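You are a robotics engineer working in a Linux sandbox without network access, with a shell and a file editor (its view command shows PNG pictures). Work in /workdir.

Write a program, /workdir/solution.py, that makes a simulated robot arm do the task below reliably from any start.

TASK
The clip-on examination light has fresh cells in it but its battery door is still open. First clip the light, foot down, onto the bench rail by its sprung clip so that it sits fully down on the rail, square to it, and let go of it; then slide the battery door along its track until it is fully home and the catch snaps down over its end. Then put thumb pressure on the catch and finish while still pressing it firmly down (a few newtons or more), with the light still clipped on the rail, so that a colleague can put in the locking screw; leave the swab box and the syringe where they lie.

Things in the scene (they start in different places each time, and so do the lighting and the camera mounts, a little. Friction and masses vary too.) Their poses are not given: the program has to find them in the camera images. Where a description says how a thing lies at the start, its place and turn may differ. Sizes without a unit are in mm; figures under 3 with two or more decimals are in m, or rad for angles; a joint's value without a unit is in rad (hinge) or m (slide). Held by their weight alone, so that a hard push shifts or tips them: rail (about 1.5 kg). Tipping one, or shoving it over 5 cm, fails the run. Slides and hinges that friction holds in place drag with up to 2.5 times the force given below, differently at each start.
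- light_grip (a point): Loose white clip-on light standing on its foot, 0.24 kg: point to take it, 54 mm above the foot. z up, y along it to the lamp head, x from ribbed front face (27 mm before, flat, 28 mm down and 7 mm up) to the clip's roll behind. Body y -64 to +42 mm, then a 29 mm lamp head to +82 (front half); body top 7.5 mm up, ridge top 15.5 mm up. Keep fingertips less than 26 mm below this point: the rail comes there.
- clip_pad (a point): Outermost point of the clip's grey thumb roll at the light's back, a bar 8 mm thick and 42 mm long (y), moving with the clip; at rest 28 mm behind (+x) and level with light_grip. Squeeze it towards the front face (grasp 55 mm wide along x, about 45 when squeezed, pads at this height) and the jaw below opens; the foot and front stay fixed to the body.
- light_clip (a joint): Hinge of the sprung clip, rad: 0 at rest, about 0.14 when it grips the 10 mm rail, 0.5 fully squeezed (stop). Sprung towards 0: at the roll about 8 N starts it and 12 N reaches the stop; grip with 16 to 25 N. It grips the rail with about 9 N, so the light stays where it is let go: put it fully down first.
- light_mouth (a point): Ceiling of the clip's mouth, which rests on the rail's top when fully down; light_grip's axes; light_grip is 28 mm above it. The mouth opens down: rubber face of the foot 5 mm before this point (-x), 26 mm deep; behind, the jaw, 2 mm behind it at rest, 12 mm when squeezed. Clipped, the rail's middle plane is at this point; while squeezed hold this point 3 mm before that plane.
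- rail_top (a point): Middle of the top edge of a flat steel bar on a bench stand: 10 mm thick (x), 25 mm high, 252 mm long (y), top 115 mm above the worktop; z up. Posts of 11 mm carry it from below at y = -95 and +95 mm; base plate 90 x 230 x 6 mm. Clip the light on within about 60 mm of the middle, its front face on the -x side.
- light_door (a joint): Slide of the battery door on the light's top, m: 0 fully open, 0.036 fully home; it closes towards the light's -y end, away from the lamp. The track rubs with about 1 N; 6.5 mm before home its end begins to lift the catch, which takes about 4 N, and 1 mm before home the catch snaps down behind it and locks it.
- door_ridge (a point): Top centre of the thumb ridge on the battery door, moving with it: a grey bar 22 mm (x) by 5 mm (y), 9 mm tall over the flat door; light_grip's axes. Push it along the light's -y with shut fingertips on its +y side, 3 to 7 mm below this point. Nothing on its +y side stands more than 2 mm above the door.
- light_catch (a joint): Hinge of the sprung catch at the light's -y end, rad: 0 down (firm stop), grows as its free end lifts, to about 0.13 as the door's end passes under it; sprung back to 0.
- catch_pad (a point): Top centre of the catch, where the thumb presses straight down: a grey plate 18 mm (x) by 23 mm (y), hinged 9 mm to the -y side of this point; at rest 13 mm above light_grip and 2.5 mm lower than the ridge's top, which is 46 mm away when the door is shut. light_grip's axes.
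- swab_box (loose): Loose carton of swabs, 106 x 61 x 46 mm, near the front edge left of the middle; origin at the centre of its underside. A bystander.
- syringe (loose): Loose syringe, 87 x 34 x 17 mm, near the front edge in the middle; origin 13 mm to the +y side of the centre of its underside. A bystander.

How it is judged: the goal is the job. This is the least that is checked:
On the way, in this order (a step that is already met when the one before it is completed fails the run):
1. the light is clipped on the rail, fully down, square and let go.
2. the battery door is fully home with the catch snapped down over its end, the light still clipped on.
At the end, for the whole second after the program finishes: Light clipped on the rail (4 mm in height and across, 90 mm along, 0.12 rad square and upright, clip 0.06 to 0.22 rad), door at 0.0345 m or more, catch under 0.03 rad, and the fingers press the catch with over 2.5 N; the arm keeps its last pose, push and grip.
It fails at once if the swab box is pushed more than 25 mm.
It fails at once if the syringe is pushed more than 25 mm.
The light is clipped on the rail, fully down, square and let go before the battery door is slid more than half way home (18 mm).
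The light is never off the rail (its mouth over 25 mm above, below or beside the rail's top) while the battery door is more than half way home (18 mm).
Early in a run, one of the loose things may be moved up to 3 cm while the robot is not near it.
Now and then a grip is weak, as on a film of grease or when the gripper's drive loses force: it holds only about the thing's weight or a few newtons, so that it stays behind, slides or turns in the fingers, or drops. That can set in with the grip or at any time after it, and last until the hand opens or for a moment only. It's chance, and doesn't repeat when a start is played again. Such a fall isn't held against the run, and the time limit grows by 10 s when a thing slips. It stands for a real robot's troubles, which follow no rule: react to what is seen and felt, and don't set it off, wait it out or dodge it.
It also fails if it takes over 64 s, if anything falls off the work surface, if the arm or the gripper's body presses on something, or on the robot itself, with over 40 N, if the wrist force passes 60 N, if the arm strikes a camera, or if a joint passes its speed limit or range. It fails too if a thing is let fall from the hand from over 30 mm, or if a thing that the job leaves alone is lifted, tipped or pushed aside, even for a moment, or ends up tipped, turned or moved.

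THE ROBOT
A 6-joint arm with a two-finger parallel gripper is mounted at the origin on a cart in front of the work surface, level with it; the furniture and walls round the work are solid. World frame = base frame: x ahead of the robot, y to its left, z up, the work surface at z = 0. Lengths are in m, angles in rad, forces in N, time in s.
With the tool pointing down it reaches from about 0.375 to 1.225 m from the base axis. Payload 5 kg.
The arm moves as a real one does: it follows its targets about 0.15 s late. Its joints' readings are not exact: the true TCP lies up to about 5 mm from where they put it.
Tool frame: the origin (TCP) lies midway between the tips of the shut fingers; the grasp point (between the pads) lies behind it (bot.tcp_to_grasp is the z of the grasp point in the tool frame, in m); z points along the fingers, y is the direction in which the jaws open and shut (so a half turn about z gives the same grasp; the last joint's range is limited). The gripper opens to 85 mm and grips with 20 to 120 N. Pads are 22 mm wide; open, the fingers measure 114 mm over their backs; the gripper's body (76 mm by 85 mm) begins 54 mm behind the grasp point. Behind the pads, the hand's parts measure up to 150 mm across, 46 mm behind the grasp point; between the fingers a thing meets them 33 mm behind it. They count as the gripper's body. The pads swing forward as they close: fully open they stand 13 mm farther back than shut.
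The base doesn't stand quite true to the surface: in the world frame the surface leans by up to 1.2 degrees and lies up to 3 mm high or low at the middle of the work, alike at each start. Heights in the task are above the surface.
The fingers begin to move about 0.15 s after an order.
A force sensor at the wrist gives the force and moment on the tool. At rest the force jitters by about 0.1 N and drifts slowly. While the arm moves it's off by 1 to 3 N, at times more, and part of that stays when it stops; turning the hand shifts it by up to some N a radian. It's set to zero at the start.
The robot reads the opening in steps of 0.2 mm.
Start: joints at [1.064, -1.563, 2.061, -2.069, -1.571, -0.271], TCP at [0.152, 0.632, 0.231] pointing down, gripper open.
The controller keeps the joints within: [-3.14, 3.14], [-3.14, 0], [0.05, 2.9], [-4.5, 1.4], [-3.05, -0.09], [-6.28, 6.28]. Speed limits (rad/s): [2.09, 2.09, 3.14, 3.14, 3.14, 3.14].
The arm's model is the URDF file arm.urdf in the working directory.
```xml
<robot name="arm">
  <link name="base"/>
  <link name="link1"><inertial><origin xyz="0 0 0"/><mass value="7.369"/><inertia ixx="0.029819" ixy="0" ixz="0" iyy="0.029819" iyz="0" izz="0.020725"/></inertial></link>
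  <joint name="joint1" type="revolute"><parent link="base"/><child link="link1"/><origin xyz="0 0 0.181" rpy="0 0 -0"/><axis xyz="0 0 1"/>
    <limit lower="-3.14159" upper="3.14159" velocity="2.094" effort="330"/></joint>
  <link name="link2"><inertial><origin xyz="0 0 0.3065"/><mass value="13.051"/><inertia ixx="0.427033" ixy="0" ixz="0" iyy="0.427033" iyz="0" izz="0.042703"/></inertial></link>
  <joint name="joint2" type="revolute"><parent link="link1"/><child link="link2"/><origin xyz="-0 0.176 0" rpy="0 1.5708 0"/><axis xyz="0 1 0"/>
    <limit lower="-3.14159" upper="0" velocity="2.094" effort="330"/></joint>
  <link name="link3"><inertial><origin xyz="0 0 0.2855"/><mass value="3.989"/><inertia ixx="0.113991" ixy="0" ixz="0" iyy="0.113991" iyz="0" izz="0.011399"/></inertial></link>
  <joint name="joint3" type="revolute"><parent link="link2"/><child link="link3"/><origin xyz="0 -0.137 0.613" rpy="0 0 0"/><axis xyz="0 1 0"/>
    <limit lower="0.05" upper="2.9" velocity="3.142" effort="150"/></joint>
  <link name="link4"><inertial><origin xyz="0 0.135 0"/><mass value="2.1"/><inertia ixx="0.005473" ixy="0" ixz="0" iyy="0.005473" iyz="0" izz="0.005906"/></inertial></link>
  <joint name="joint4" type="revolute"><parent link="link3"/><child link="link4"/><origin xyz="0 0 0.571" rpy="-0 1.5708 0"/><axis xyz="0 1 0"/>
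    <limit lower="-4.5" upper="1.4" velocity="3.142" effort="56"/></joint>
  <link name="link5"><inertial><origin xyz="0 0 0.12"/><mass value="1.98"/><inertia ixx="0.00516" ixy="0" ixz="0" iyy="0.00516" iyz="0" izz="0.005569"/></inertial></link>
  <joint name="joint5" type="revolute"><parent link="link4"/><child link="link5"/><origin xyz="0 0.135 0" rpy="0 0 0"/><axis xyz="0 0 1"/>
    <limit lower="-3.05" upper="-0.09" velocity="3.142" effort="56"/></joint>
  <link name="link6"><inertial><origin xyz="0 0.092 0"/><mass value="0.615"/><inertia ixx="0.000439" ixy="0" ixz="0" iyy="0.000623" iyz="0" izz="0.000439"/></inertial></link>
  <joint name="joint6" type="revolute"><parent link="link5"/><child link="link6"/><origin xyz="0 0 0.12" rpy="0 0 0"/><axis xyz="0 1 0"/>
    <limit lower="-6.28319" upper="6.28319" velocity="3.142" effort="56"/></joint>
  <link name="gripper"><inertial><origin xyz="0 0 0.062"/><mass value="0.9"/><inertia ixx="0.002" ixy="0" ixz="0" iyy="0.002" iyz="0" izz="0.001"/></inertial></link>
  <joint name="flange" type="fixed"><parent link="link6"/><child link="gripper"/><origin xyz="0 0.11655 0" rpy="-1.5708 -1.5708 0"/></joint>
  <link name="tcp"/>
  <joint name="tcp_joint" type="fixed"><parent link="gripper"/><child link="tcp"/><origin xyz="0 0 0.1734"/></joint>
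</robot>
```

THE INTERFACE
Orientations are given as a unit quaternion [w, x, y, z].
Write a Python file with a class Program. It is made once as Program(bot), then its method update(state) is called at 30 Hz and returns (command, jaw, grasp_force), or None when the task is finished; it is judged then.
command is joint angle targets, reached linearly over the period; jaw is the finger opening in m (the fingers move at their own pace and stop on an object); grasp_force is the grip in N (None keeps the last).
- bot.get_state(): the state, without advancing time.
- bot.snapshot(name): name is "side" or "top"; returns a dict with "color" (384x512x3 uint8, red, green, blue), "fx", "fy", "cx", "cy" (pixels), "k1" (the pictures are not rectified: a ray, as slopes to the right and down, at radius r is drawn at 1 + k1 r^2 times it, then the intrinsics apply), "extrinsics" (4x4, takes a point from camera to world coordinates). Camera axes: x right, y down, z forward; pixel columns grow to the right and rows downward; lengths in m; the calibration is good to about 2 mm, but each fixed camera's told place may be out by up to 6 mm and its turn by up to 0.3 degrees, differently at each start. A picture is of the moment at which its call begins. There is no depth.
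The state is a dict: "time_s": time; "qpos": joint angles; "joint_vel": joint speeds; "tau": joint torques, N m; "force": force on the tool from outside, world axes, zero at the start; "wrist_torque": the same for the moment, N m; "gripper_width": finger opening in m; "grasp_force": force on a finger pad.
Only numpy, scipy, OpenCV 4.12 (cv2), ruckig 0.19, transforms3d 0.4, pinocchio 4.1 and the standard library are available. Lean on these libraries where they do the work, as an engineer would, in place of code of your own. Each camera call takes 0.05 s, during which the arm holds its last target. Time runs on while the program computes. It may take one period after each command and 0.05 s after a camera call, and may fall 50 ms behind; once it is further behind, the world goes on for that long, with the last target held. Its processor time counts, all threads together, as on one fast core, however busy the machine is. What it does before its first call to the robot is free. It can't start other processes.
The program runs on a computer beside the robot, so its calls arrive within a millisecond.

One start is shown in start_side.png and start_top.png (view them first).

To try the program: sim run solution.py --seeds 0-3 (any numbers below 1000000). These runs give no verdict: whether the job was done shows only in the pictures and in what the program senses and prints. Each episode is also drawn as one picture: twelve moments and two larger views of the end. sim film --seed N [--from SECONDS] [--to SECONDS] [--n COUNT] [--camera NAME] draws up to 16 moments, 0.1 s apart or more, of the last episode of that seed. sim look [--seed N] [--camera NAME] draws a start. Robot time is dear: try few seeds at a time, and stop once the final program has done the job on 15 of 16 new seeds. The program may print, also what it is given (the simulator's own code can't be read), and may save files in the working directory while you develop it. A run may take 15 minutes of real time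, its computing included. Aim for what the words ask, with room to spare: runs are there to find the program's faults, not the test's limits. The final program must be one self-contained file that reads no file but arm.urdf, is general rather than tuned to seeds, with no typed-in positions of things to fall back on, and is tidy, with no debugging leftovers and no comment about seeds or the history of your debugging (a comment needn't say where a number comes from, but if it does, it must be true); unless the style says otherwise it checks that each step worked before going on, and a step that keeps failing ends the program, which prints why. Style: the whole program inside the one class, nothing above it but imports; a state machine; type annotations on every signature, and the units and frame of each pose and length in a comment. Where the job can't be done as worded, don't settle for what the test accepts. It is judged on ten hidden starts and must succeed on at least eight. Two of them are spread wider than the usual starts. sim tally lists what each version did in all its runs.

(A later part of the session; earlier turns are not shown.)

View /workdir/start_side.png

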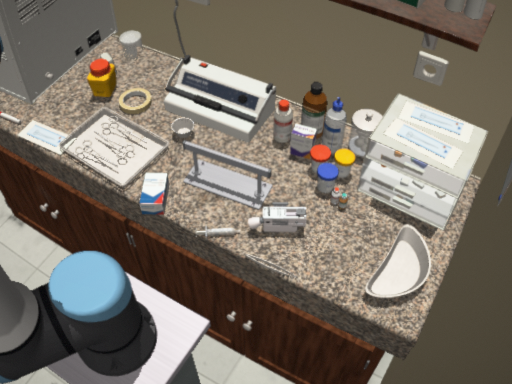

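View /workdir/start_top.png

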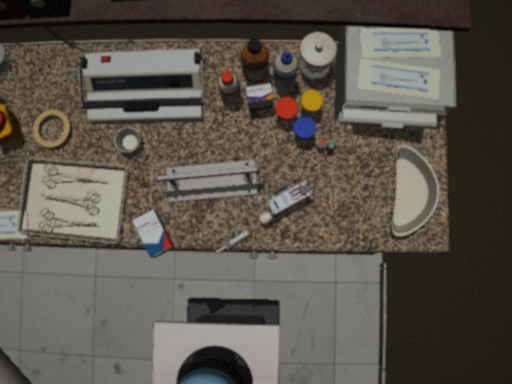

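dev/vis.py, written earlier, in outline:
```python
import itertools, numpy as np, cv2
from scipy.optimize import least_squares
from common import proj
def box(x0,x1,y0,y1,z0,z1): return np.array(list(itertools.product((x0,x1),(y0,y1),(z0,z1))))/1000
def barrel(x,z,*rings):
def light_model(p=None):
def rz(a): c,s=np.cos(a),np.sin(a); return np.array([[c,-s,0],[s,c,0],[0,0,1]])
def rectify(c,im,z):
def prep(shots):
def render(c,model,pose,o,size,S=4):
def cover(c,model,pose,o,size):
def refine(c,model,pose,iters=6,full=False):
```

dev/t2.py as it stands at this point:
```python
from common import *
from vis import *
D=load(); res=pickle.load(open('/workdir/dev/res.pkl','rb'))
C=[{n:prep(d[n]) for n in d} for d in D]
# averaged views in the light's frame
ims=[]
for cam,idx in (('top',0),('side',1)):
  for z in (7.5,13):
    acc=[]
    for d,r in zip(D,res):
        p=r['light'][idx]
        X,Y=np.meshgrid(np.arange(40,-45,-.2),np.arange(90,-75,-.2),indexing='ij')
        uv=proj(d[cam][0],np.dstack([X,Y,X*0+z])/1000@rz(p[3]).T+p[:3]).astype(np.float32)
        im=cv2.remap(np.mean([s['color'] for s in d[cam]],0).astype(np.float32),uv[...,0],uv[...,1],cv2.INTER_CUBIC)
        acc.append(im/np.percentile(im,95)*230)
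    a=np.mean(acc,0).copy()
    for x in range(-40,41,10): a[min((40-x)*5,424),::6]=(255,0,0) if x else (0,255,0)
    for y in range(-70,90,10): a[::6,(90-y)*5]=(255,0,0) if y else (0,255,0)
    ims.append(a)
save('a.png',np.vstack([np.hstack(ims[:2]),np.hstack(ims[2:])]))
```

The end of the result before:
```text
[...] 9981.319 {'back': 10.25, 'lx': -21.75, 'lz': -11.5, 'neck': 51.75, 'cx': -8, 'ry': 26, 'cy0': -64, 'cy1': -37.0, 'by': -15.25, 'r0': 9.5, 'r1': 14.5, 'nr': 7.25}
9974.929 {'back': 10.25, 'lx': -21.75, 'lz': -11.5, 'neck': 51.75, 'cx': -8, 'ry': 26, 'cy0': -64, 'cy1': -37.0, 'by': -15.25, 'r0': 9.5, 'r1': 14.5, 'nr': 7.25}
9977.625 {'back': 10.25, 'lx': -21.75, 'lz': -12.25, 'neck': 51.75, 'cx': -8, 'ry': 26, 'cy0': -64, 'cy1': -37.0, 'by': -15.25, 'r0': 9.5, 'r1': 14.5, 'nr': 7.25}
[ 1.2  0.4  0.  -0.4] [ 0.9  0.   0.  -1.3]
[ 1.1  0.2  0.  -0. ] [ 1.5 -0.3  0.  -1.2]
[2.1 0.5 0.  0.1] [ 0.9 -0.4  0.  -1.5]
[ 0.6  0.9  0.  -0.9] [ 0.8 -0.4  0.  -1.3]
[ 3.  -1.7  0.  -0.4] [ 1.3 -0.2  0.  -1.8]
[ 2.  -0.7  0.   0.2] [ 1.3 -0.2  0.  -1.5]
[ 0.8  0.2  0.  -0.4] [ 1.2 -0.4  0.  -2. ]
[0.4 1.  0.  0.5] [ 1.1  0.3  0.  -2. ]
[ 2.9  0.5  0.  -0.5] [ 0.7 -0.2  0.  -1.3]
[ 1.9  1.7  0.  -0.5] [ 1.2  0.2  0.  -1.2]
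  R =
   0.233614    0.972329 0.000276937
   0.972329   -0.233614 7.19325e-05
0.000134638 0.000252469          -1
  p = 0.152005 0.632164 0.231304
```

```bash
cd /workdir; cat > dev/exp1.py <<'E'
import sys; sys.path.insert(0,'/workdir/dev')
import numpy as np, pinocchio as pin, pickle, time
from ruckig import Ruckig, InputParameter, Trajectory, Synchronization
import vis
from vis import rz
DOWN=np.array([[0,1,0],[1,0,0],[0,0,-1.]]); DT=1/30
class Program:
    def __init__(s,bot):
        s.bot=bot; s.m=pin.buildModelFromUrdf('/workdir/arm.urdf'); s.d=s.m.createData(); s.f=s.m.getFrameId('tcp')
        s.s=bot.get_state(); s.q=s.s['qpos'].copy(); s.goal=s.fk(s.q); s.jaw=.085; s.force=20; s.g=s.run(); s.log=[]; s.tag=''
    def fk(s,q):
        pin.framesForwardKinematics(s.m,s.d,q); T=s.d.oMf[s.f]; return np.r_[T.translation,np.arctan2(T.rotation[1,1],T.rotation[0,1])]
    def ik(s,p):
        T=pin.SE3(rz(p[3])@DOWN,p[:3].copy()); q=s.q
        for _ in range(4):
            pin.framesForwardKinematics(s.m,s.d,q); e=pin.log6(s.d.oMf[s.f].actInv(T)).vector
            q=q+np.linalg.solve(pin.computeFrameJacobian(s.m,s.d,q,s.f),e)
        return q
    def update(s,st):
        s.s=st; s.p=s.fk(st['qpos'])
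        s.log.append((s.tag,np.r_[st['time_s'],s.p,s.goal,st['force'],st['wrist_torque'],st['gripper_width'],st['grasp_force'],s.jaw]))
        try: next(s.g)
        except StopIteration:
            pickle.dump(s.log,open('/workdir/dev/log1.pkl','wb')); return None
        s.q=s.ik(s.goal); return s.q,s.jaw,s.force
    def move(s,p,v=.45,a=1.2):
        i=InputParameter(4); i.current_position=s.goal; i.target_position=p; i.max_velocity=[v]*3+[1.5]; i.max_acceleration=[a]*3+[4]; i.max_jerk=[8]*3+[30]; i.synchronization=Synchronization.Phase
        tr=Trajectory(4); Ruckig(4).calculate(i,tr); t=0
        while t<tr.duration:
            t+=DT; s.goal=np.array(tr.at_time(min(t,tr.duration))[0]); yield
    def wait(s,t):
        for _ in range(round(t/DT)): yield
    def probe(s,d,L,v,th):
        f0=s.s['force'].copy(); d=np.r_[d,0]
        for _ in range(int(L/v/DT)):
            if -(s.s['force']-f0)@d[:3]>th:
                s.hit=s.p.copy(); s.goal=s.goal+d*((s.p-s.goal)@d-.001); return
            s.goal=s.goal+d*v*DT; yield
    def run(s):
        C={n:vis.prep([s.bot.snapshot(n)]) for n in('top',)}
        c=C['top']; yaws=np.radians(np.arange(-90,90,5))
        S=vis.search(c,vis.RAIL,.115,.006,yaws,None); k,i,j=np.unravel_index(S.argmax(),S.shape)
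        r,_=vis.refine(c,vis.RAIL,[vis.GX[i,j],vis.GY[i,j],.115,yaws[k]],10); print(r)
        R=rz(r[3]); at=lambda x,y,z: r+np.r_[R@[x,y,z],0]
        yield
        s.tag='fly'; s.jaw=.055; yield from s.move(at(0,0,.04)); yield from s.move(at(0,0,-.018),.15); yield from s.wait(.6)
        s.tag='close'; f0=s.s['force'].copy()
        while s.jaw>0.005 and abs((s.s['force']-f0)@R[:,0])<1: s.jaw-=.025*DT; yield
        w=s.s['gripper_width']; sg=-np.sign((s.s['force']-f0)@R[:,0]); x=-sg*0+sg*(w/2-.005); print('w',w,'x',x)
        s.jaw=w+.004; yield from s.wait(.6)
        s.tag='centre'; yield from s.move(at(x,0,-.018),.1); yield from s.wait(.5)
        s.tag='pinch'; s.jaw=0; yield from s.wait(1.2); s.jaw=.04; yield from s.wait(.6)
        s.tag='up'; yield from s.move(at(x,0,.018),.15); s.jaw=0; yield from s.wait(.8)
        s.tag='z'; yield from s.probe(np.array([0,0,-1.]),.035,.015,3.5); print(s.hit-r); yield from s.wait(.6)
        z=s.hit[2]-r[2]
        s.tag='toend'; yield from s.move(at(x,0,z+.012),.15); yield from s.move(at(x,.16,z+.012)); yield from s.move(at(x,.16,z-.012),.15);yield from s.wait(.5)
        s.tag='y'; yield from s.probe(-R[:,1],.04,.015,3); print(R.T@(s.hit-r)[:3]); yield from s.wait(.6)
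        s.tag='end'; yield from s.move(at(x,.16,z+.05)); yield from s.wait(.3)
E
cat > dev/plot.py <<'E'
import numpy as np, cv2, pickle, sys
def plot(log,t0=0,t1=99,out='/workdir/pics/a.png',W=1800):
    A=np.array([r for _,r in log]); tags=[t for t,_ in log]; m=(A[:,0]>=t0)&(A[:,0]<=t1); tags=[t for t,k in zip(tags,m) if k]; A=A[m]; t=A[:,0]
    c,s=np.cos(A[:,4]),np.sin(A[:,4]); loc=lambda v: np.c_[c*v[:,0]+s*v[:,1],-s*v[:,0]+c*v[:,1],v[:,2]]
    panels=[('F local xyz=rgb',loc(A[:,9:12]),400),('M',loc(A[:,12:15]),160),('goal-meas mm',np.clip(loc(A[:,5:8]-A[:,1:4])*1e3,-6,6),160),('w,padF,jaw',A[:,15:18]*[1e3,1,1e3],200),('z mm',A[:,3:4]*1e3,140)]
    X=((t-t[0])/(t[-1]-t[0])*(W-70)+60).astype(int); ims=[]
    for n,v,H in panels:
        im=np.full((H,W,3),255,np.uint8); lo,hi=v.min()-1e-6,v.max(); Y=lambda a:(H-8-(a-lo)/(hi-lo)*(H-24)).astype(int)
        st=10**np.floor(np.log10((hi-lo)/(H/100))); st*= 2 if (hi-lo)/st>H/20 else 1
        for g in np.arange(np.ceil(lo/st)*st,hi,st): y=int(Y(g)); im[y,60:]=225; cv2.putText(im,f'{g:.3g}',(2,y+4),0,.4,(0,0,0))
        for g in np.arange(np.ceil(t[0]),t[-1]): x=int(np.interp(g,t,X)); im[:,x]=225; cv2.putText(im,f'{g:.0f}',(x,H-1),0,.35,(0,0,0))
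        for i in range(1,len(t)):
            if tags[i]!=tags[i-1]: im[:,X[i]]=120; cv2.putText(im,str(tags[i]),(X[i]+2,24),0,.4,(0,0,0)) if n[0]=='F' else 0
        for k in range(v.shape[1]): cv2.polylines(im,[np.c_[X,Y(v[:,k])].astype(np.int32)],False,[(0,0,220),(0,160,0),(220,0,0)][k],1,cv2.LINE_AA)
        cv2.putText(im,n,(62,12),0,.45,(0,0,0)); im[-1]=0; ims.append(im)
    cv2.imwrite(out,np.vstack(ims))
if __name__=='__main__':
    plot(pickle.load(open(sys.argv[1],'rb')),*map(float,sys.argv[2:4]),*sys.argv[4:5])
E
sim run dev/exp1.py --seeds 0; python3 dev/plot.py dev/log1.pkl
```

View /workdir/pics/a.png

```text
seed 0: ran (18.07 s, 0.08 s of it while the program computed)
  peaks (forces smoothed over 0.04 s; joint_speed as a share of its limit): {'wrist_N': 28.93, 'joint_speed': 0.55}
  printed:
    [ 0.54308256  0.08064782  0.115      -0.29231979]
    w 0.013661999999999999 x 0.0018309999999999993
    [ 1.91866956e-03 -5.67974672e-04  1.29214272e-03  4.63805769e-06]
    [ 0.00183499  0.13669572 -0.01068433]
seed 0 drawn, picture: /workdir/pics/film_11_0.png
1 run
```

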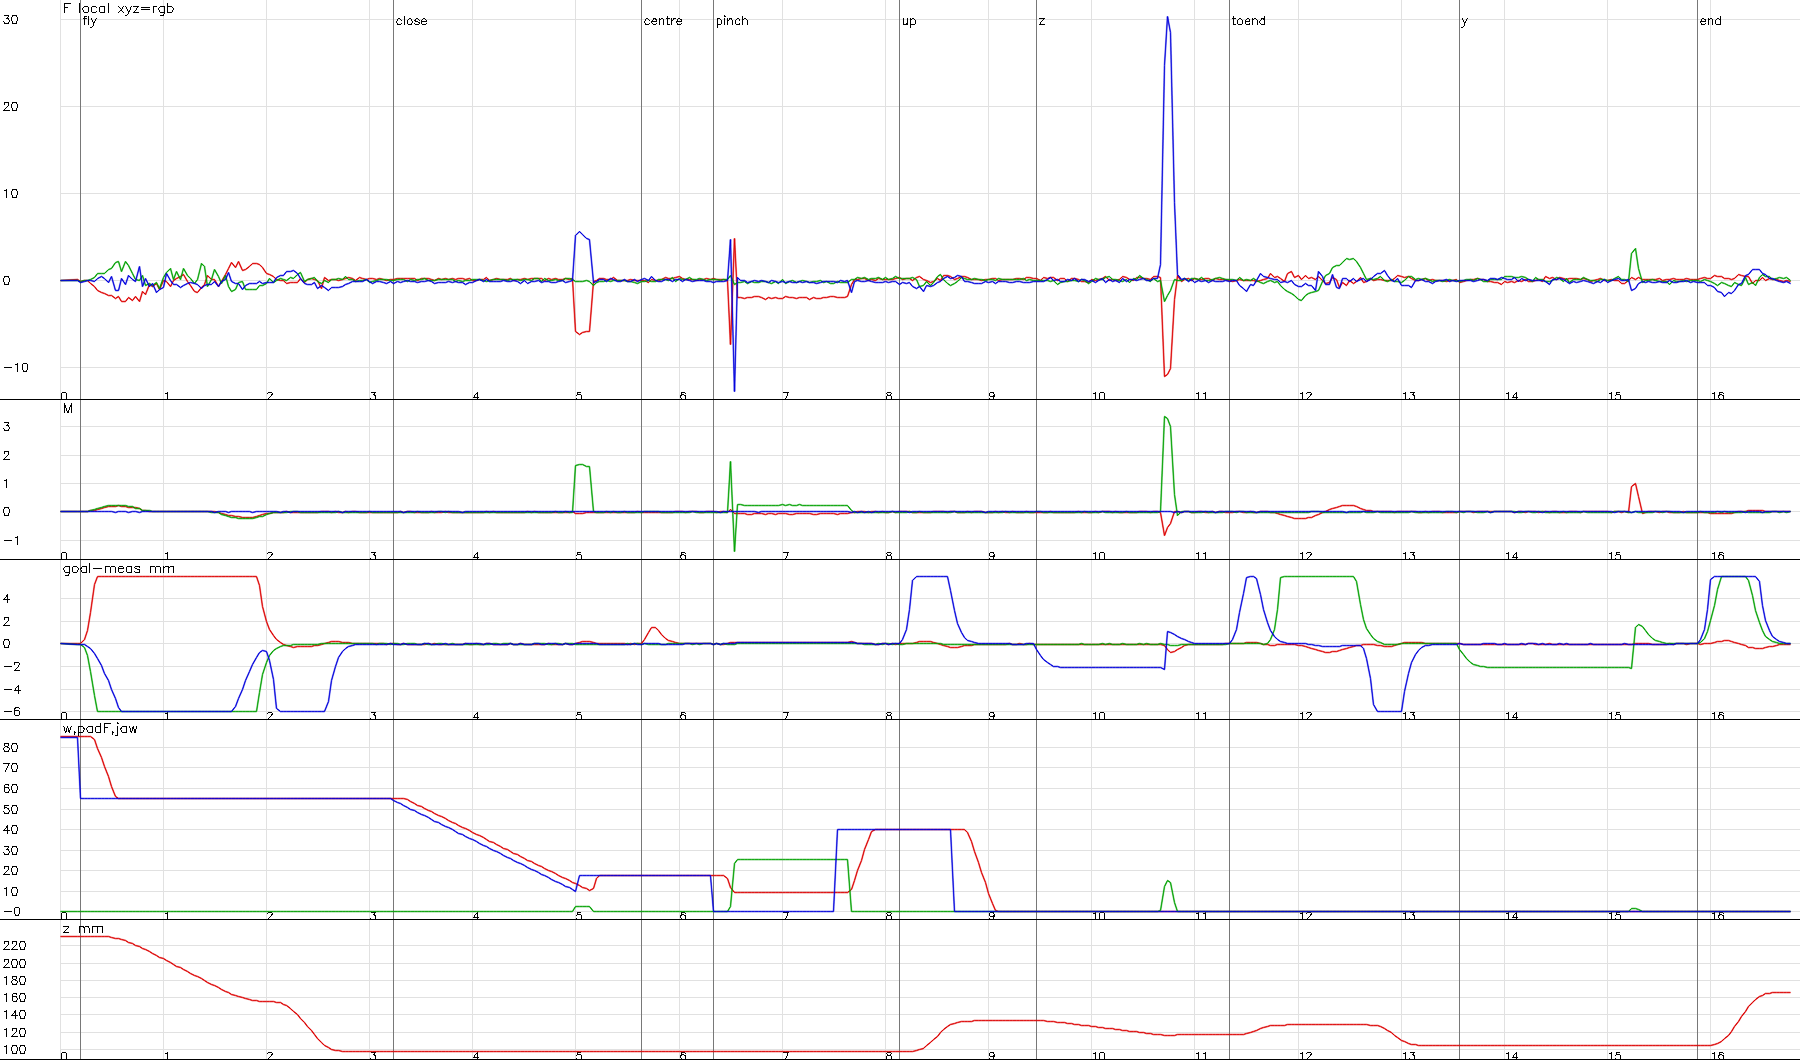

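```bash
cd /workdir; cat > solution.py <<'E'
import itertools
from collections.abc import Generator
from typing import Any

import cv2
import numpy as np
import pinocchio as pin
from ruckig import InputParameter, Ruckig, Synchronization, Trajectory


class Program:
    DT = 1 / 30
    UP = np.array([0.0, 0.0, 1.0])
    TOOL_DOWN = np.array([[0.0, 1.0, 0.0], [1.0, 0.0, 0.0], [0.0, 0.0, -1.0]])
    RAIL_HEIGHT = 0.115
    RAIL_HALF_THICK = 0.005
    RAIL_HALF_LENGTH = 0.126
    GRIP_HEIGHT = 0.054
    FRONT_X = -0.027
    MOUTH_Z = -0.028
    DOOR_Z = 0.0065
    CATCH_Z = 0.013
    TRACK_X = -0.008
    RIDGE_Y = 0.026
    DOOR_TRAVEL = 0.036
    TIP_HALF_WIDTH = 0.011
    GRASP_DEPTH = 0.018
    GRIP_FORCE = 22.0
    CELL = 0.004

    def __init__(self, bot: Any) -> None:
        cv2.setNumThreads(1)
        self.bot = bot
        self.arm = pin.buildModelFromUrdf("arm.urdf")
        self.arm_data = self.arm.createData()
        self.tcp_frame = self.arm.getFrameId("tcp")
        self.rail_model = self.build_rail()
        self.light_model = self.build_light()
        self.grid = np.dstack(np.meshgrid(np.arange(0.26, 0.80, self.CELL), np.arange(-0.52, 0.42, self.CELL), indexing="ij"))
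        self.sensed = bot.get_state()
        self.joints = np.array(self.sensed["qpos"])
        self.tcp = self.forward(self.joints)
        self.goal = self.tcp.copy()
        self.jaw = 0.085
        self.state = "find_rail"
        self.steps = self.find_rail()

    def update(self, state: dict) -> tuple[np.ndarray, float, float] | None:
        self.sensed = state
        self.tcp = self.forward(state["qpos"])
        while True:
            try:
                next(self.steps)
                break
            except StopIteration as end:
                self.state = end.value
                print(f"{state['time_s']:5.1f} s  {self.state}")
                if self.state in ("done", "failed"):
                    return None
                self.steps = getattr(self, self.state)()
        self.joints = self.inverse(self.goal)
        return self.joints, self.jaw, self.GRIP_FORCE

    def find_rail(self) -> Generator[None, None, str]:
        views = self.look()
        guess = self.search(views["top"], self.rail_model, self.RAIL_HEIGHT, 0.006, np.radians(np.arange(-90, 90, 5)))
        self.rail_seen = {n: self.fit(v, self.rail_model, guess)[0] for n, v in views.items()}
        self.rail = np.mean(list(self.rail_seen.values()), axis=0)
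        yield
        return "feel_rail_side"

    def feel_rail_side(self) -> Generator[None, None, str]:
        self.jaw = 0.05
        yield from self.move(self.at(self.rail, 0, 0, 0.03))
        yield from self.move(self.at(self.rail, 0, 0, -0.018), 0.12)
        yield from self.settle()
        hit = yield from self.probe(self.axis(self.rail, 0), 0.04, 0.015, 1.2)
        x = self.local(self.rail, hit)[0] - self.sensed["gripper_width"] / 2 + self.RAIL_HALF_THICK
        self.rail = self.at(self.rail, x, 0, 0)
        print("x", x)
        yield from self.move(self.at(self.rail, 0, 0, -0.010))
        return "feel_rail_top"

    def feel_rail_top(self) -> Generator[None, None, str]:
        yield from self.move(self.at(self.rail, 0, 0, 0.012))
        yield from self.set_jaw(0.0)
        hit = yield from self.probe(-self.UP, 0.026, 0.010, 1.5)
        self.rail[2] = hit[2]
        yield from self.move(self.at(self.rail, 0, 0, 0.012))
        return "feel_rail_end"

    def feel_rail_end(self) -> Generator[None, None, str]:
        reach = self.RAIL_HALF_LENGTH + self.TIP_HALF_WIDTH
        yield from self.move(self.at(self.rail, 0, reach + 0.018, 0.012))
        yield from self.move(self.at(self.rail, 0, reach + 0.018, -0.010))
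        yield from self.settle()
        hit = yield from self.probe(-self.axis(self.rail, 1), 0.036, 0.015, 1.2)
        y = self.local(self.rail, hit)[1] - reach
        self.rail = self.at(self.rail, 0, y, 0)
        self.bias = {n: self.rail - p for n, p in self.rail_seen.items()}
        print("y", y, self.rail, self.bias)
        yield from self.move(self.at(self.rail, 0, reach + 0.02, 0.05))
        return "find_light"

    def find_light(self) -> Generator[None, None, str]:
        yield from self.settle()
        views = self.look()
        guess = self.search(views["top"], self.light_model, self.GRIP_HEIGHT, 0.05, np.radians(np.arange(-180, 180, 10)))
        top, q1 = self.fit(views["top"], self.light_model, guess)
        top = top + self.bias["top"]
        side, q2 = self.fit(views["side"], self.light_model, top - self.bias["side"])
        side = side + self.bias["side"]
        print(top, side, q1, q2)
        self.light = 0.7 * top + 0.3 * side
        yield
        return "grasp_light"

    def grasp_light(self) -> Generator[None, None, str]:
        self.jaw = 0.085
        above = self.at(self.light, 0, 0, 0)
        above[2] = self.rail[2] + 0.04
        yield from self.move(above)
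        yield from self.move(self.at(self.light, 0, 0, -self.GRASP_DEPTH), 0.12)
        yield from self.settle()
        self.jaw = 0.06
        yield from self.wait(0.2)
        while self.jaw > 0.03:
            self.jaw -= 0.04 * self.DT
            yield
        self.jaw = 0.0
        yield from self.wait(0.4)
        print("width", self.sensed["gripper_width"])
        return "carry_light"

    def carry_light(self) -> Generator[None, None, str]:
        yield from self.move(self.at(self.goal, 0, 0, 0.012), 0.05)
        yield from self.wait(0.4)
        x = self.sensed["gripper_width"] / 2 + self.FRONT_X - 0.003
        over = self.at(self.rail, x, 0, self.GRIP_HEIGHT - self.GRASP_DEPTH + 0.03)
        yield from self.move(self.at(self.goal, 0, 0, over[2] - self.goal[2]), 0.3)
        yield from self.move(over, 0.3)
        return "seat_light"

    def seat_light(self) -> Generator[None, None, str]:
        x = self.sensed["gripper_width"] / 2 + self.FRONT_X - 0.003
        yield from self.move(self.at(self.rail, x, 0, self.GRIP_HEIGHT - self.GRASP_DEPTH + 0.007))
        yield from self.settle()
        self.look()
        hit = yield from self.probe(-self.UP, 0.045, 0.012, 4)
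        print("seat", self.local(self.rail, hit))
        yield from self.wait(0.3)
        return "release_light"

    def release_light(self) -> Generator[None, None, str]:
        width = self.sensed["gripper_width"]
        seat = self.at(self.rail, width / 2 + self.FRONT_X, 0, self.goal[2] - self.rail[2] - 0.0007)
        yield from self.move(seat, 0.02)
        for self.jaw in np.linspace(width, 0.056, 18):
            self.goal = self.at(seat, (self.jaw - width) / 2, 0, self.pad_setback(width) - self.pad_setback(self.jaw))
            yield
        yield from self.set_jaw(0.075)
        self.light = self.at(self.rail, 0, 0, -self.MOUTH_Z)
        yield from self.move(self.at(self.light, 0, 0, 0.035))
        self.jaw = 0.0
        yield from self.move(self.at(self.light, 0, 0.06, 0.06))
        yield from self.settle()
        self.look()
        return "feel_door"

    def feel_door(self) -> Generator[None, None, str]:
        yield from self.move(self.at(self.light, -0.005, 0.002, 0.022))
        yield from self.move(self.at(self.light, -0.005, 0.002, self.DOOR_Z + 0.006))
        yield from self.settle()
        hit = yield from self.probe(-self.UP, 0.012, 0.008, 3)
        print("door", self.local(self.light, hit))
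        self.light[2] = hit[2] - self.DOOR_Z
        yield from self.move(self.at(self.light, -0.005, 0.002, 0.022))
        return "slide_door"

    def slide_door(self) -> Generator[None, None, str]:
        y = self.RIDGE_Y + 0.0025 + self.TIP_HALF_WIDTH
        yield from self.move(self.at(self.light, self.TRACK_X, y + 0.008, 0.022))
        yield from self.move(self.at(self.light, self.TRACK_X, y + 0.008, self.DOOR_Z + 0.004))
        yield from self.settle()
        hit = yield from self.probe(-self.axis(self.light, 1), 0.048, 0.012, 9)
        print("home", self.local(self.light, self.tcp), hit)
        yield from self.move(self.at(self.goal, 0, 0.003, 0))
        yield from self.move(self.at(self.goal, 0, 0, 0.014))
        return "press_catch"

    def press_catch(self) -> Generator[None, None, str]:
        yield from self.move(self.at(self.light, self.TRACK_X, -0.056, 0.024))
        yield from self.move(self.at(self.light, self.TRACK_X, -0.056, self.CATCH_Z + 0.005))
        yield from self.settle()
        zero = self.sensed["force"][2]
        hit = yield from self.probe(-self.UP, 0.012, 0.006, 1.5)
        print("catch", self.local(self.light, hit))
        yield from self.move(self.at(hit, 0, 0, 0.0002))
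        for _ in range(60):
            self.goal = self.at(self.goal, 0, 0, -3e-6 * (8 - self.sensed["force"][2] + zero))
            yield
        yield from self.wait(1)
        return "done"

    # ---- motion
    def move(self, target: np.ndarray, speed: float = 0.5) -> Generator[None, None, None]:
        request = InputParameter(4)
        request.current_position = self.goal
        request.target_position = target
        request.max_velocity = [speed] * 3 + [1.5]
        request.max_acceleration = [1.2] * 3 + [4.0]
        request.max_jerk = [12.0] * 3 + [30.0]
        request.synchronization = Synchronization.Phase
        path = Trajectory(4)
        Ruckig(4).calculate(request, path)
        for t in np.arange(0, path.duration, self.DT):
            self.goal = np.array(path.at_time(min(t + self.DT, path.duration))[0])
            yield

    def wait(self, seconds: float) -> Generator[None, None, None]:
        for _ in range(round(seconds / self.DT)):
            yield

    def settle(self) -> Generator[None, None, None]:
        for _ in range(15):
            if np.linalg.norm((self.goal - self.tcp)[:3]) < 0.0003:
                return
            yield

    def set_jaw(self, width: float) -> Generator[None, None, None]:
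        self.jaw = width
        for _ in range(45):
            yield
            if abs(self.sensed["gripper_width"] - width) < 0.0015:
                return

    def probe(self, direction: np.ndarray, reach: float, speed: float, force: float) -> Generator[None, None, np.ndarray | None]:
        zero = np.zeros(3)
        for _ in range(3):
            yield
            zero += self.sensed["force"] / 3
        step = np.append(direction, 0.0)
        for _ in range(round(reach / speed / self.DT)):
            self.goal = self.goal + step * speed * self.DT
            yield
            if (zero - self.sensed["force"]) @ direction > force:
                hit = self.tcp.copy()
                self.goal = self.goal + step * ((hit - self.goal) @ step - 0.001)
                yield
                return hit
        return None

    @staticmethod
    def pad_setback(width: float) -> float:
        return 0.0572 - np.sqrt(0.0575**2 - (width / 2 - 0.0055) ** 2)

    @staticmethod
    def turn(yaw: float) -> np.ndarray:
        return pin.rpy.rpyToMatrix(0.0, 0.0, float(yaw))

    def axis(self, pose: np.ndarray, index: int) -> np.ndarray:
        return self.turn(pose[3])[:, index]

    def at(self, pose: np.ndarray, x: float, y: float, z: float) -> np.ndarray:
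        return pose + np.append(self.turn(pose[3]) @ [x, y, z], 0.0)

    def local(self, pose: np.ndarray, other: np.ndarray) -> np.ndarray:
        return (other - pose)[:3] @ self.turn(pose[3])

    def forward(self, joints: np.ndarray) -> np.ndarray:
        pin.framesForwardKinematics(self.arm, self.arm_data, np.asarray(joints))
        tool = self.arm_data.oMf[self.tcp_frame]
        return np.append(tool.translation, np.arctan2(tool.rotation[1, 1], tool.rotation[0, 1]))

    def inverse(self, pose: np.ndarray) -> np.ndarray:
        target = pin.SE3(self.turn(pose[3]) @ self.TOOL_DOWN, pose[:3].copy())
        joints = self.joints
        for _ in range(4):
            pin.framesForwardKinematics(self.arm, self.arm_data, joints)
            error = pin.log6(self.arm_data.oMf[self.tcp_frame].actInv(target)).vector
            joints = joints + np.linalg.solve(pin.computeFrameJacobian(self.arm, self.arm_data, joints, self.tcp_frame), error)
        return joints

    # ---- vision
    @staticmethod
    def box(x: tuple, y: tuple, z: tuple) -> np.ndarray:
        return np.array(list(itertools.product(x, y, z))) / 1000

    @staticmethod
    def barrel(x: float, z: float, rings: list) -> np.ndarray:
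        angles = np.linspace(0, 2 * np.pi, 12, endpoint=False)
        return np.array([(x + r * np.cos(a), y, z + r * np.sin(a)) for y, r in rings for a in angles]) / 1000

    def build_rail(self) -> list:
        return [
            (1, self.box((-45, 45), (-115, 115), (-115, -109))),
            (2, self.box((-5, 5), (-100, -90), (-109, -25))),
            (2, self.box((-5, 5), (90, 100), (-109, -25))),
            (2, self.box((-5, 5), (-126, 126), (-25, 0))),
            (3, self.box((-5, 5), (-126, 126), (0,))),
        ]

    def build_light(self) -> list:
        return [
            (1, self.box((2, 18), (-21, 21), (-45, -10))),
            (1, self.barrel(24, 0, [(-21, 4), (21, 4)])),
            (2, self.box((-27, -5), (-42, 42), (-54, -28))),
            (2, self.box((-27, 10.5), (-64, 42), (-28, 7.5))),
            (1, self.barrel(-22, -12, [(42, 7), (52, 7)])),
            (3, self.barrel(-22, -12, [(52, 9.5), (70, 14.5), (82, 13.5)])),
            (4, self.box((-27, 10.5), (-64, 42), (7.5,))),
            (5, self.box((-19, 3), (-45, -15), (7,))),
            (6, self.box((-19, 3), (23.5, 28.5), (7, 15.5))),
            (6, self.box((-17, 1), (-64, -37), (9, 13))),
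        ]

    @staticmethod
    def project(view: dict, points: np.ndarray) -> np.ndarray:
        camera = (points - view["extrinsics"][:3, 3]) @ view["extrinsics"][:3, :3]
        slopes = camera[..., :2] / camera[..., 2:]
        slopes = slopes * (1 + view["k1"] * (slopes**2).sum(-1, keepdims=True))
        return slopes * [view["fx"], view["fy"]] + [view["cx"], view["cy"]]

    def rectify(self, view: dict, image: np.ndarray, grid: np.ndarray, height: float) -> np.ndarray:
        pixels = self.project(view, np.dstack([grid, np.full(grid.shape[:2], height)]))
        return cv2.remap(image, pixels.astype(np.float32), None, cv2.INTER_LINEAR)

    def look(self) -> dict:
        views = {name: dict(self.bot.snapshot(name)) for name in ("top", "side")}
        for view in views.values():
            rgb = cv2.GaussianBlur(view["color"].astype(np.float32), (0, 0), 0.6) + 4
            features = np.dstack([np.log(rgb[..., 2] / rgb[..., 0]), rgb[..., 2]])
            worktop = self.rectify(view, features, self.grid[25:95, 30:190], 0.0).reshape(-1, 2)
            middle = np.median(worktop, axis=0)
            view["features"] = (features - middle) / (1.5 * np.median(np.abs(worktop - middle), axis=0))
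        return views

    def render(self, view: dict, model: list, pose: np.ndarray, corner: np.ndarray, size: tuple, scale: int) -> np.ndarray:
        labels = np.zeros((size[1] * scale, size[0] * scale), np.uint8)
        rotation = self.turn(pose[3])
        for label, points in model:
            pixels = (self.project(view, points @ rotation.T + pose[:3]) - corner + 0.5) * scale - 0.5
            cv2.fillConvexPoly(labels, cv2.convexHull(np.round(16 * pixels).astype(np.int32)), label, shift=4)
        return labels

    def coverage(self, view: dict, model: list, pose: np.ndarray, corner: np.ndarray, size: tuple) -> np.ndarray:
        labels = self.render(view, model, pose, corner, size, 4)
        layers = [cv2.resize(cv2.compare(labels, k, cv2.CMP_EQ), size, interpolation=cv2.INTER_AREA) for k in range(max(k for k, _ in model) + 1)]
        return cv2.GaussianBlur(np.dstack(layers).astype(np.float32) / 255, (0, 0), 0.9)

    def search(self, view: dict, model: list, height: float, plane: float, yaws: np.ndarray) -> np.ndarray:
        grey = self.rectify(view, np.clip(view["features"][..., 0] / 4, 0, 1), self.grid, plane)
        row, col = np.array(grey.shape) // 2
        n = int(max(np.linalg.norm(p[:, :2], axis=1).max() for _, p in model) / self.CELL) + 6
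        patch = self.grid[row - n:row + n + 1, col - n:col + n + 1]
        scores = []
        for yaw in yaws:
            labels = self.render(view, model, np.r_[self.grid[row, col], height, yaw], np.zeros(2), view["color"].shape[1::-1], 1)
            inside = self.rectify(view, (labels > 0).astype(np.float32), patch, plane)
            ring = cv2.dilate(inside, np.ones((7, 7), np.uint8)) - inside
            scores.append(cv2.filter2D(grey, -1, inside / inside.sum() - ring / ring.sum(), borderType=cv2.BORDER_CONSTANT))
        k, row, col = np.unravel_index(np.argmax(scores), (len(yaws), *grey.shape))
        return np.r_[self.grid[row, col], height, yaws[k]]

    def fit(self, view: dict, model: list, guess: np.ndarray) -> tuple[np.ndarray, np.ndarray]:
        pose = guess.copy()
        outline = self.project(view, np.vstack([p for _, p in model]) @ self.turn(pose[3]).T + pose[:3])
        corner = np.floor(outline.min(0)).astype(int) - 8
        size = tuple(int(v) for v in np.ceil(outline.max(0)) + 8 - corner)
        crop = view["features"][corner[1]:corner[1] + size[1], corner[0]:corner[0] + size[0]]
        nudges = np.diag([0.001, 0.001, 0.0, 0.015])[[0, 1, 3]]
        for _ in range(14):
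            cover = self.coverage(view, model, pose, corner, size)
            near = cv2.dilate((cover[..., 0] < 0.5).astype(np.uint8), np.ones((7, 7), np.uint8)) > 0
            cover, seen = cover[near], crop[near]
            weight = np.ones_like(seen)
            for _ in range(3):
                shades = np.column_stack([np.linalg.lstsq(cover * w[:, None], s * w, rcond=None)[0] for s, w in zip(seen.T, weight.T)])
                residual = seen - cover @ shades
                weight = 1 / np.sqrt(1 + (residual / 2) ** 2)
            slopes = [(self.coverage(view, model, pose + d, corner, size) - self.coverage(view, model, pose - d, corner, size))[near] @ shades / 2 for d in nudges]
            step = np.linalg.lstsq(np.column_stack([(s * weight).ravel() for s in slopes]), (residual * weight).ravel(), rcond=None)[0]
            pose += step @ nudges
            if np.abs(step).max() < 0.1:
                break
        return pose, 1 - residual.var(axis=0) / seen.var(axis=0)
E
cat > dev/wrap.txt <<'E'


import pickle, time
_P = Program
class Program(_P):
    def __init__(s, bot):
        s.log=[]; s.looks=[]; s.name=f'/workdir/logs/{time.time()%1e5:.3f}.pkl'; print('LOG',s.name)
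        super().__init__(bot)
    def look(s,*a):
        v=super().look(*a); s.looks.append((s.state,s.sensed['time_s'],s.tcp.copy(),{n:{k:x for k,x in w.items() if k!='features'} for n,w in v.items()})); return v
    def dump(s):
        pickle.dump(s.log,open(s.name,'wb')); pickle.dump((s.looks,{k:getattr(s,k,None) for k in('rail','bias','light','rail_seen')}),open(s.name+'.looks','wb'))
    def update(s,st):
        p=s.forward(st['qpos'])
        s.log.append((s.state,np.r_[st['time_s'],p[:4],s.goal[:4],st['force'],st['wrist_torque'],st['gripper_width'],st['grasp_force'],s.jaw]))
        try: r=super().update(st)
        except Exception: s.dump(); raise
        if r is None or 62<st['time_s']<62.04: s.dump()
        return r
E
mkdir -p logs; cat > dev/go.sh <<'E'
cd /workdir; cat ${2:-solution.py} dev/wrap.txt > dev/run.py; sim run dev/run.py --seeds $1 | tee dev/out.txt
awk '/^seed [0-9]+:/{s=$2; sub(":","",s)} /LOG/{system("cp " $2 " logs/seed" s ".pkl; cp " $2 ".looks logs/seed" s ".looks")}' dev/out.txt
E
bash dev/go.sh 0; python3 dev/plot.py logs/seed0.pkl
```

View /workdir/pics/a.png

```text
seed 0: stopped at 13.22 s: the arm or the gripper's body pressed on something with over 40 N (gripper body on drawer_box_c18) (13.22 s, 0.41 s of it while the program computed)
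  peaks (forces smoothed over 0.04 s; joint_speed as a share of its limit): {'wrist_N': 102.33, 'joint_speed': 0.61}
  printed:
    LOG /workdir/logs/13944.727.pkl
      0.3 s  feel_rail_side
    x 0.003856922428220752
      5.0 s  feel_rail_top
      7.6 s  feel_rail_end
    y 0.001131032766220036 [ 0.54096302  0.08100947  0.11643734 -0.28993241] {'top': array([-0.00211954,  0.00036165,  0.00143734,  0.00238722]), 'side': array([ 0.01015813, -0.00039929,  0.00143734, -0.00238722])}
     11.0 s  find_light
    [ 0.76293283 -0.48172943  0.05543734 -3.25208545] [ 0.73863246 -0.50437579  0.05543734 -2.88257358] [0.44848084 0.18666595] [0.5017957 0.5473801]
     11.6 s  grasp_light
seed 0 drawn, picture: /workdir/pics/film_12_0.png
1 run
cp: cannot stat '/workdir/logs/13944.727.pkl': No such file or directory
cp: cannot stat '/workdir/logs/13944.727.pkl.looks': No such file or directory
Traceback (most recent call last):
  File "/workdir/dev/plot.py", line 18, in <module>
    plot(pickle.load(open(sys.argv[1],'rb')),*map(float,sys.argv[2:4]),*sys.argv[4:5])
                     ~~~~^^^^^^^^^^^^^^^^^^
FileNotFoundError: [Errno 2] No such file or directory: 'logs/seed0.pkl'
```

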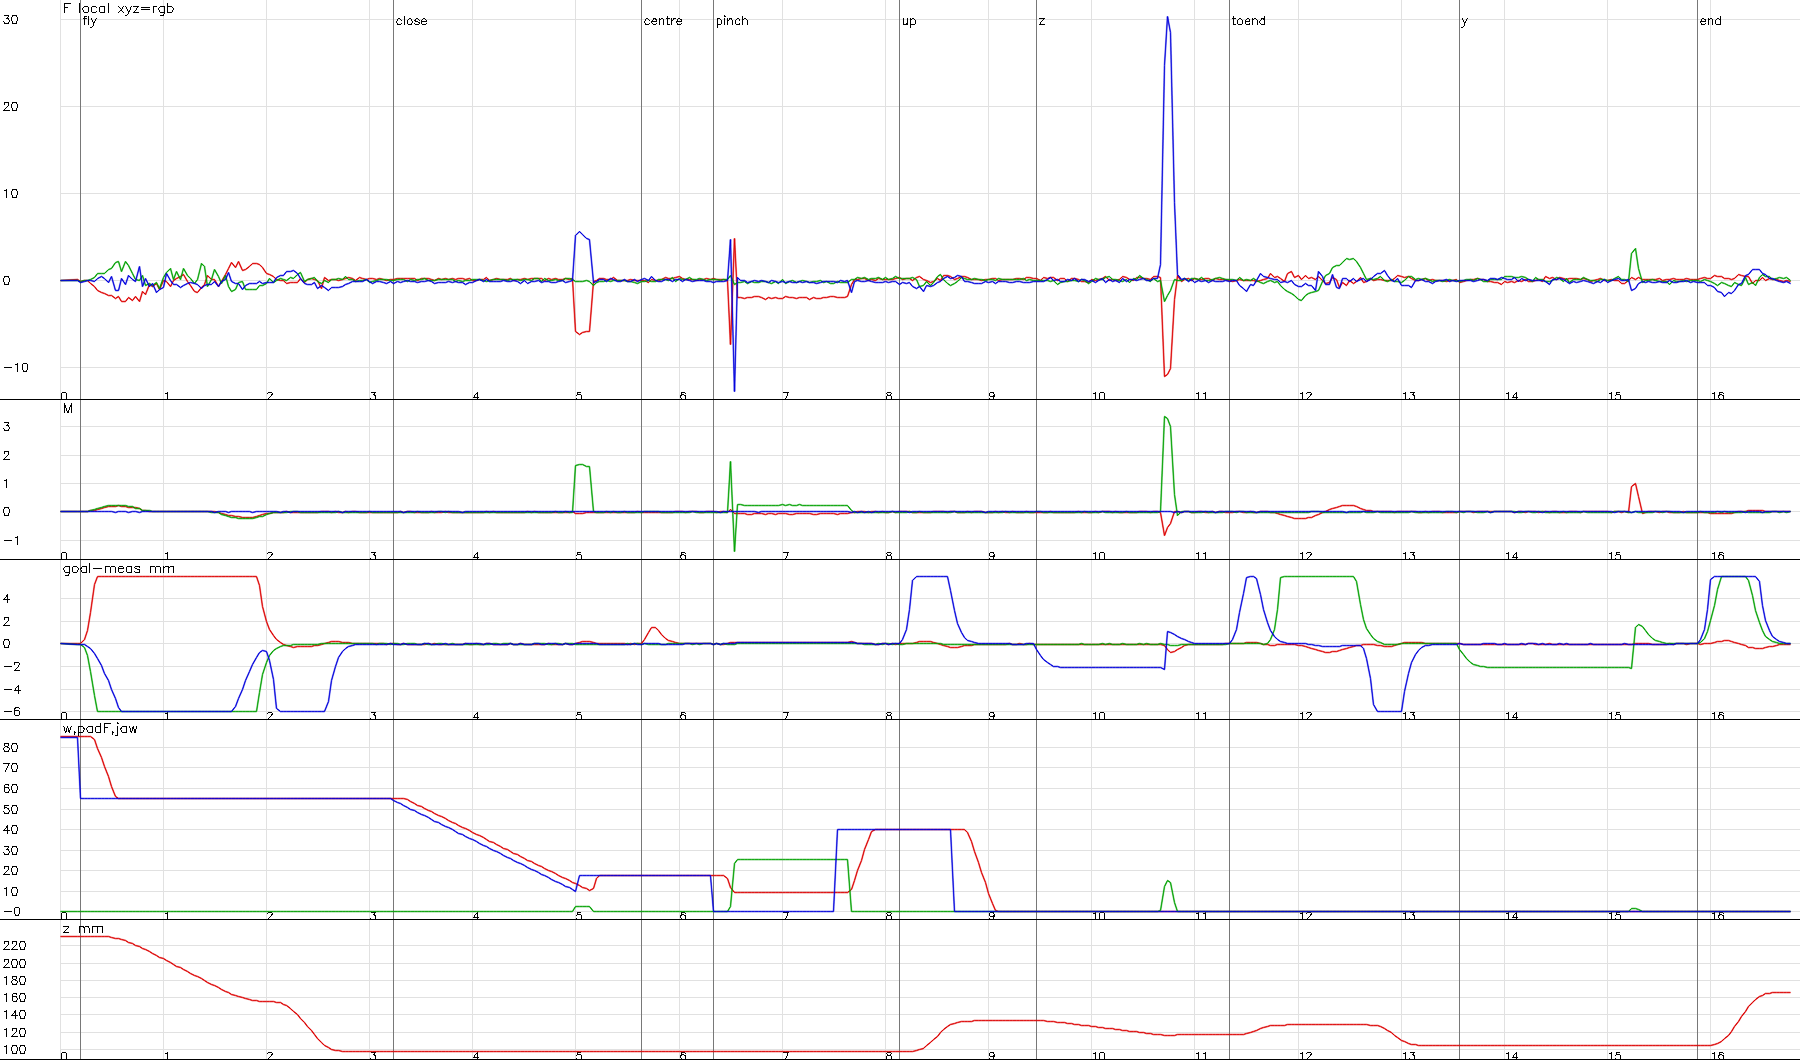

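```bash
cd /workdir; sim film --seed 0 --from 8 --to 11.4 --n 4 --camera top
```

View /workdir/pics/film_12_0.png

```text
picture: /workdir/pics/part_0_0.png
```

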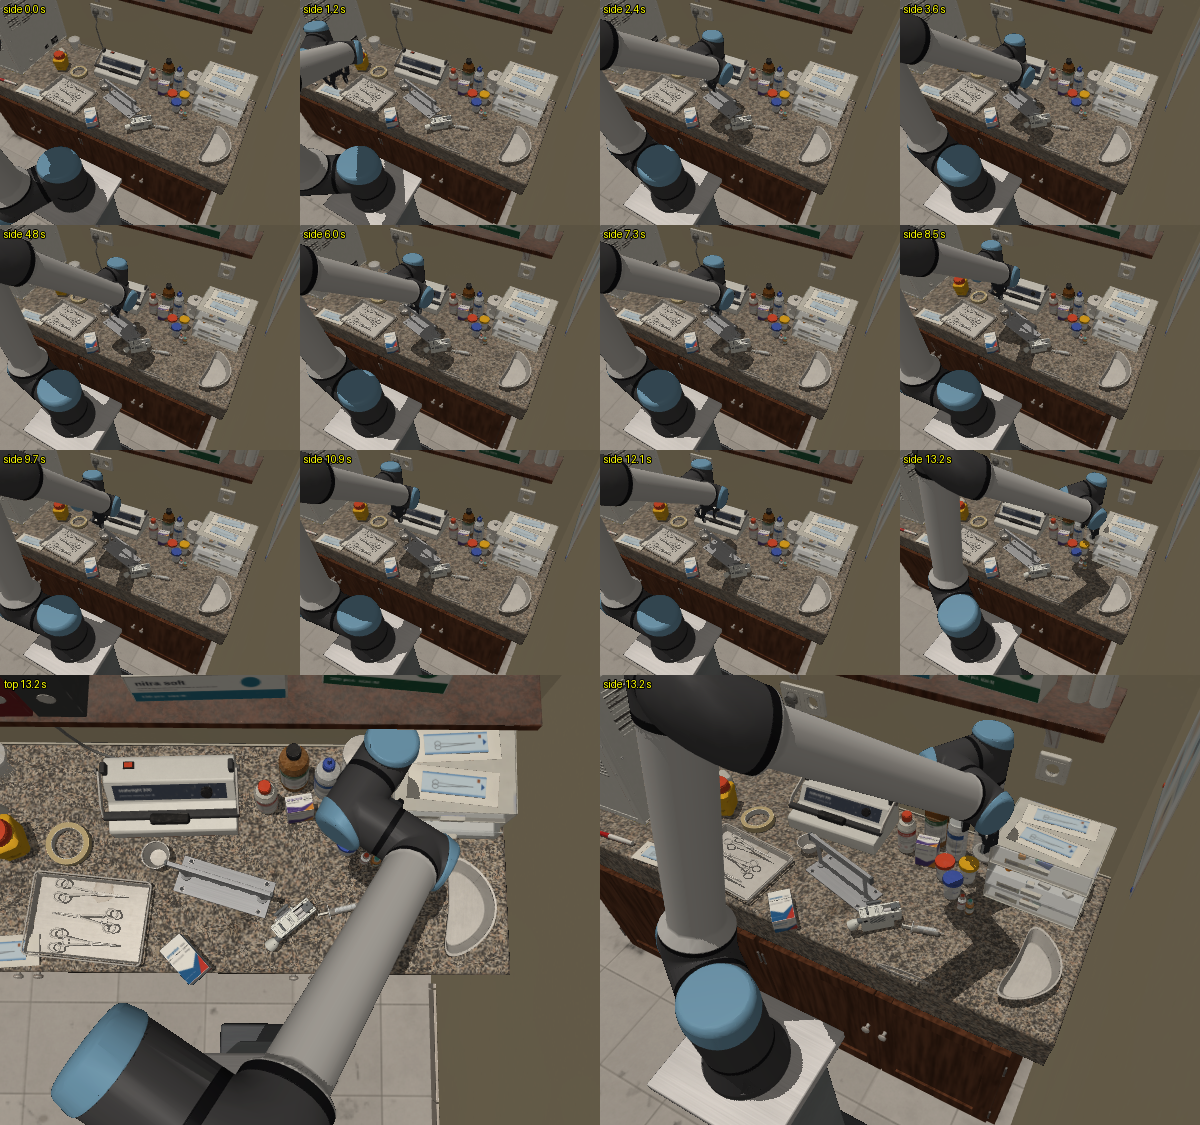

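View /workdir/pics/part_0_0.png

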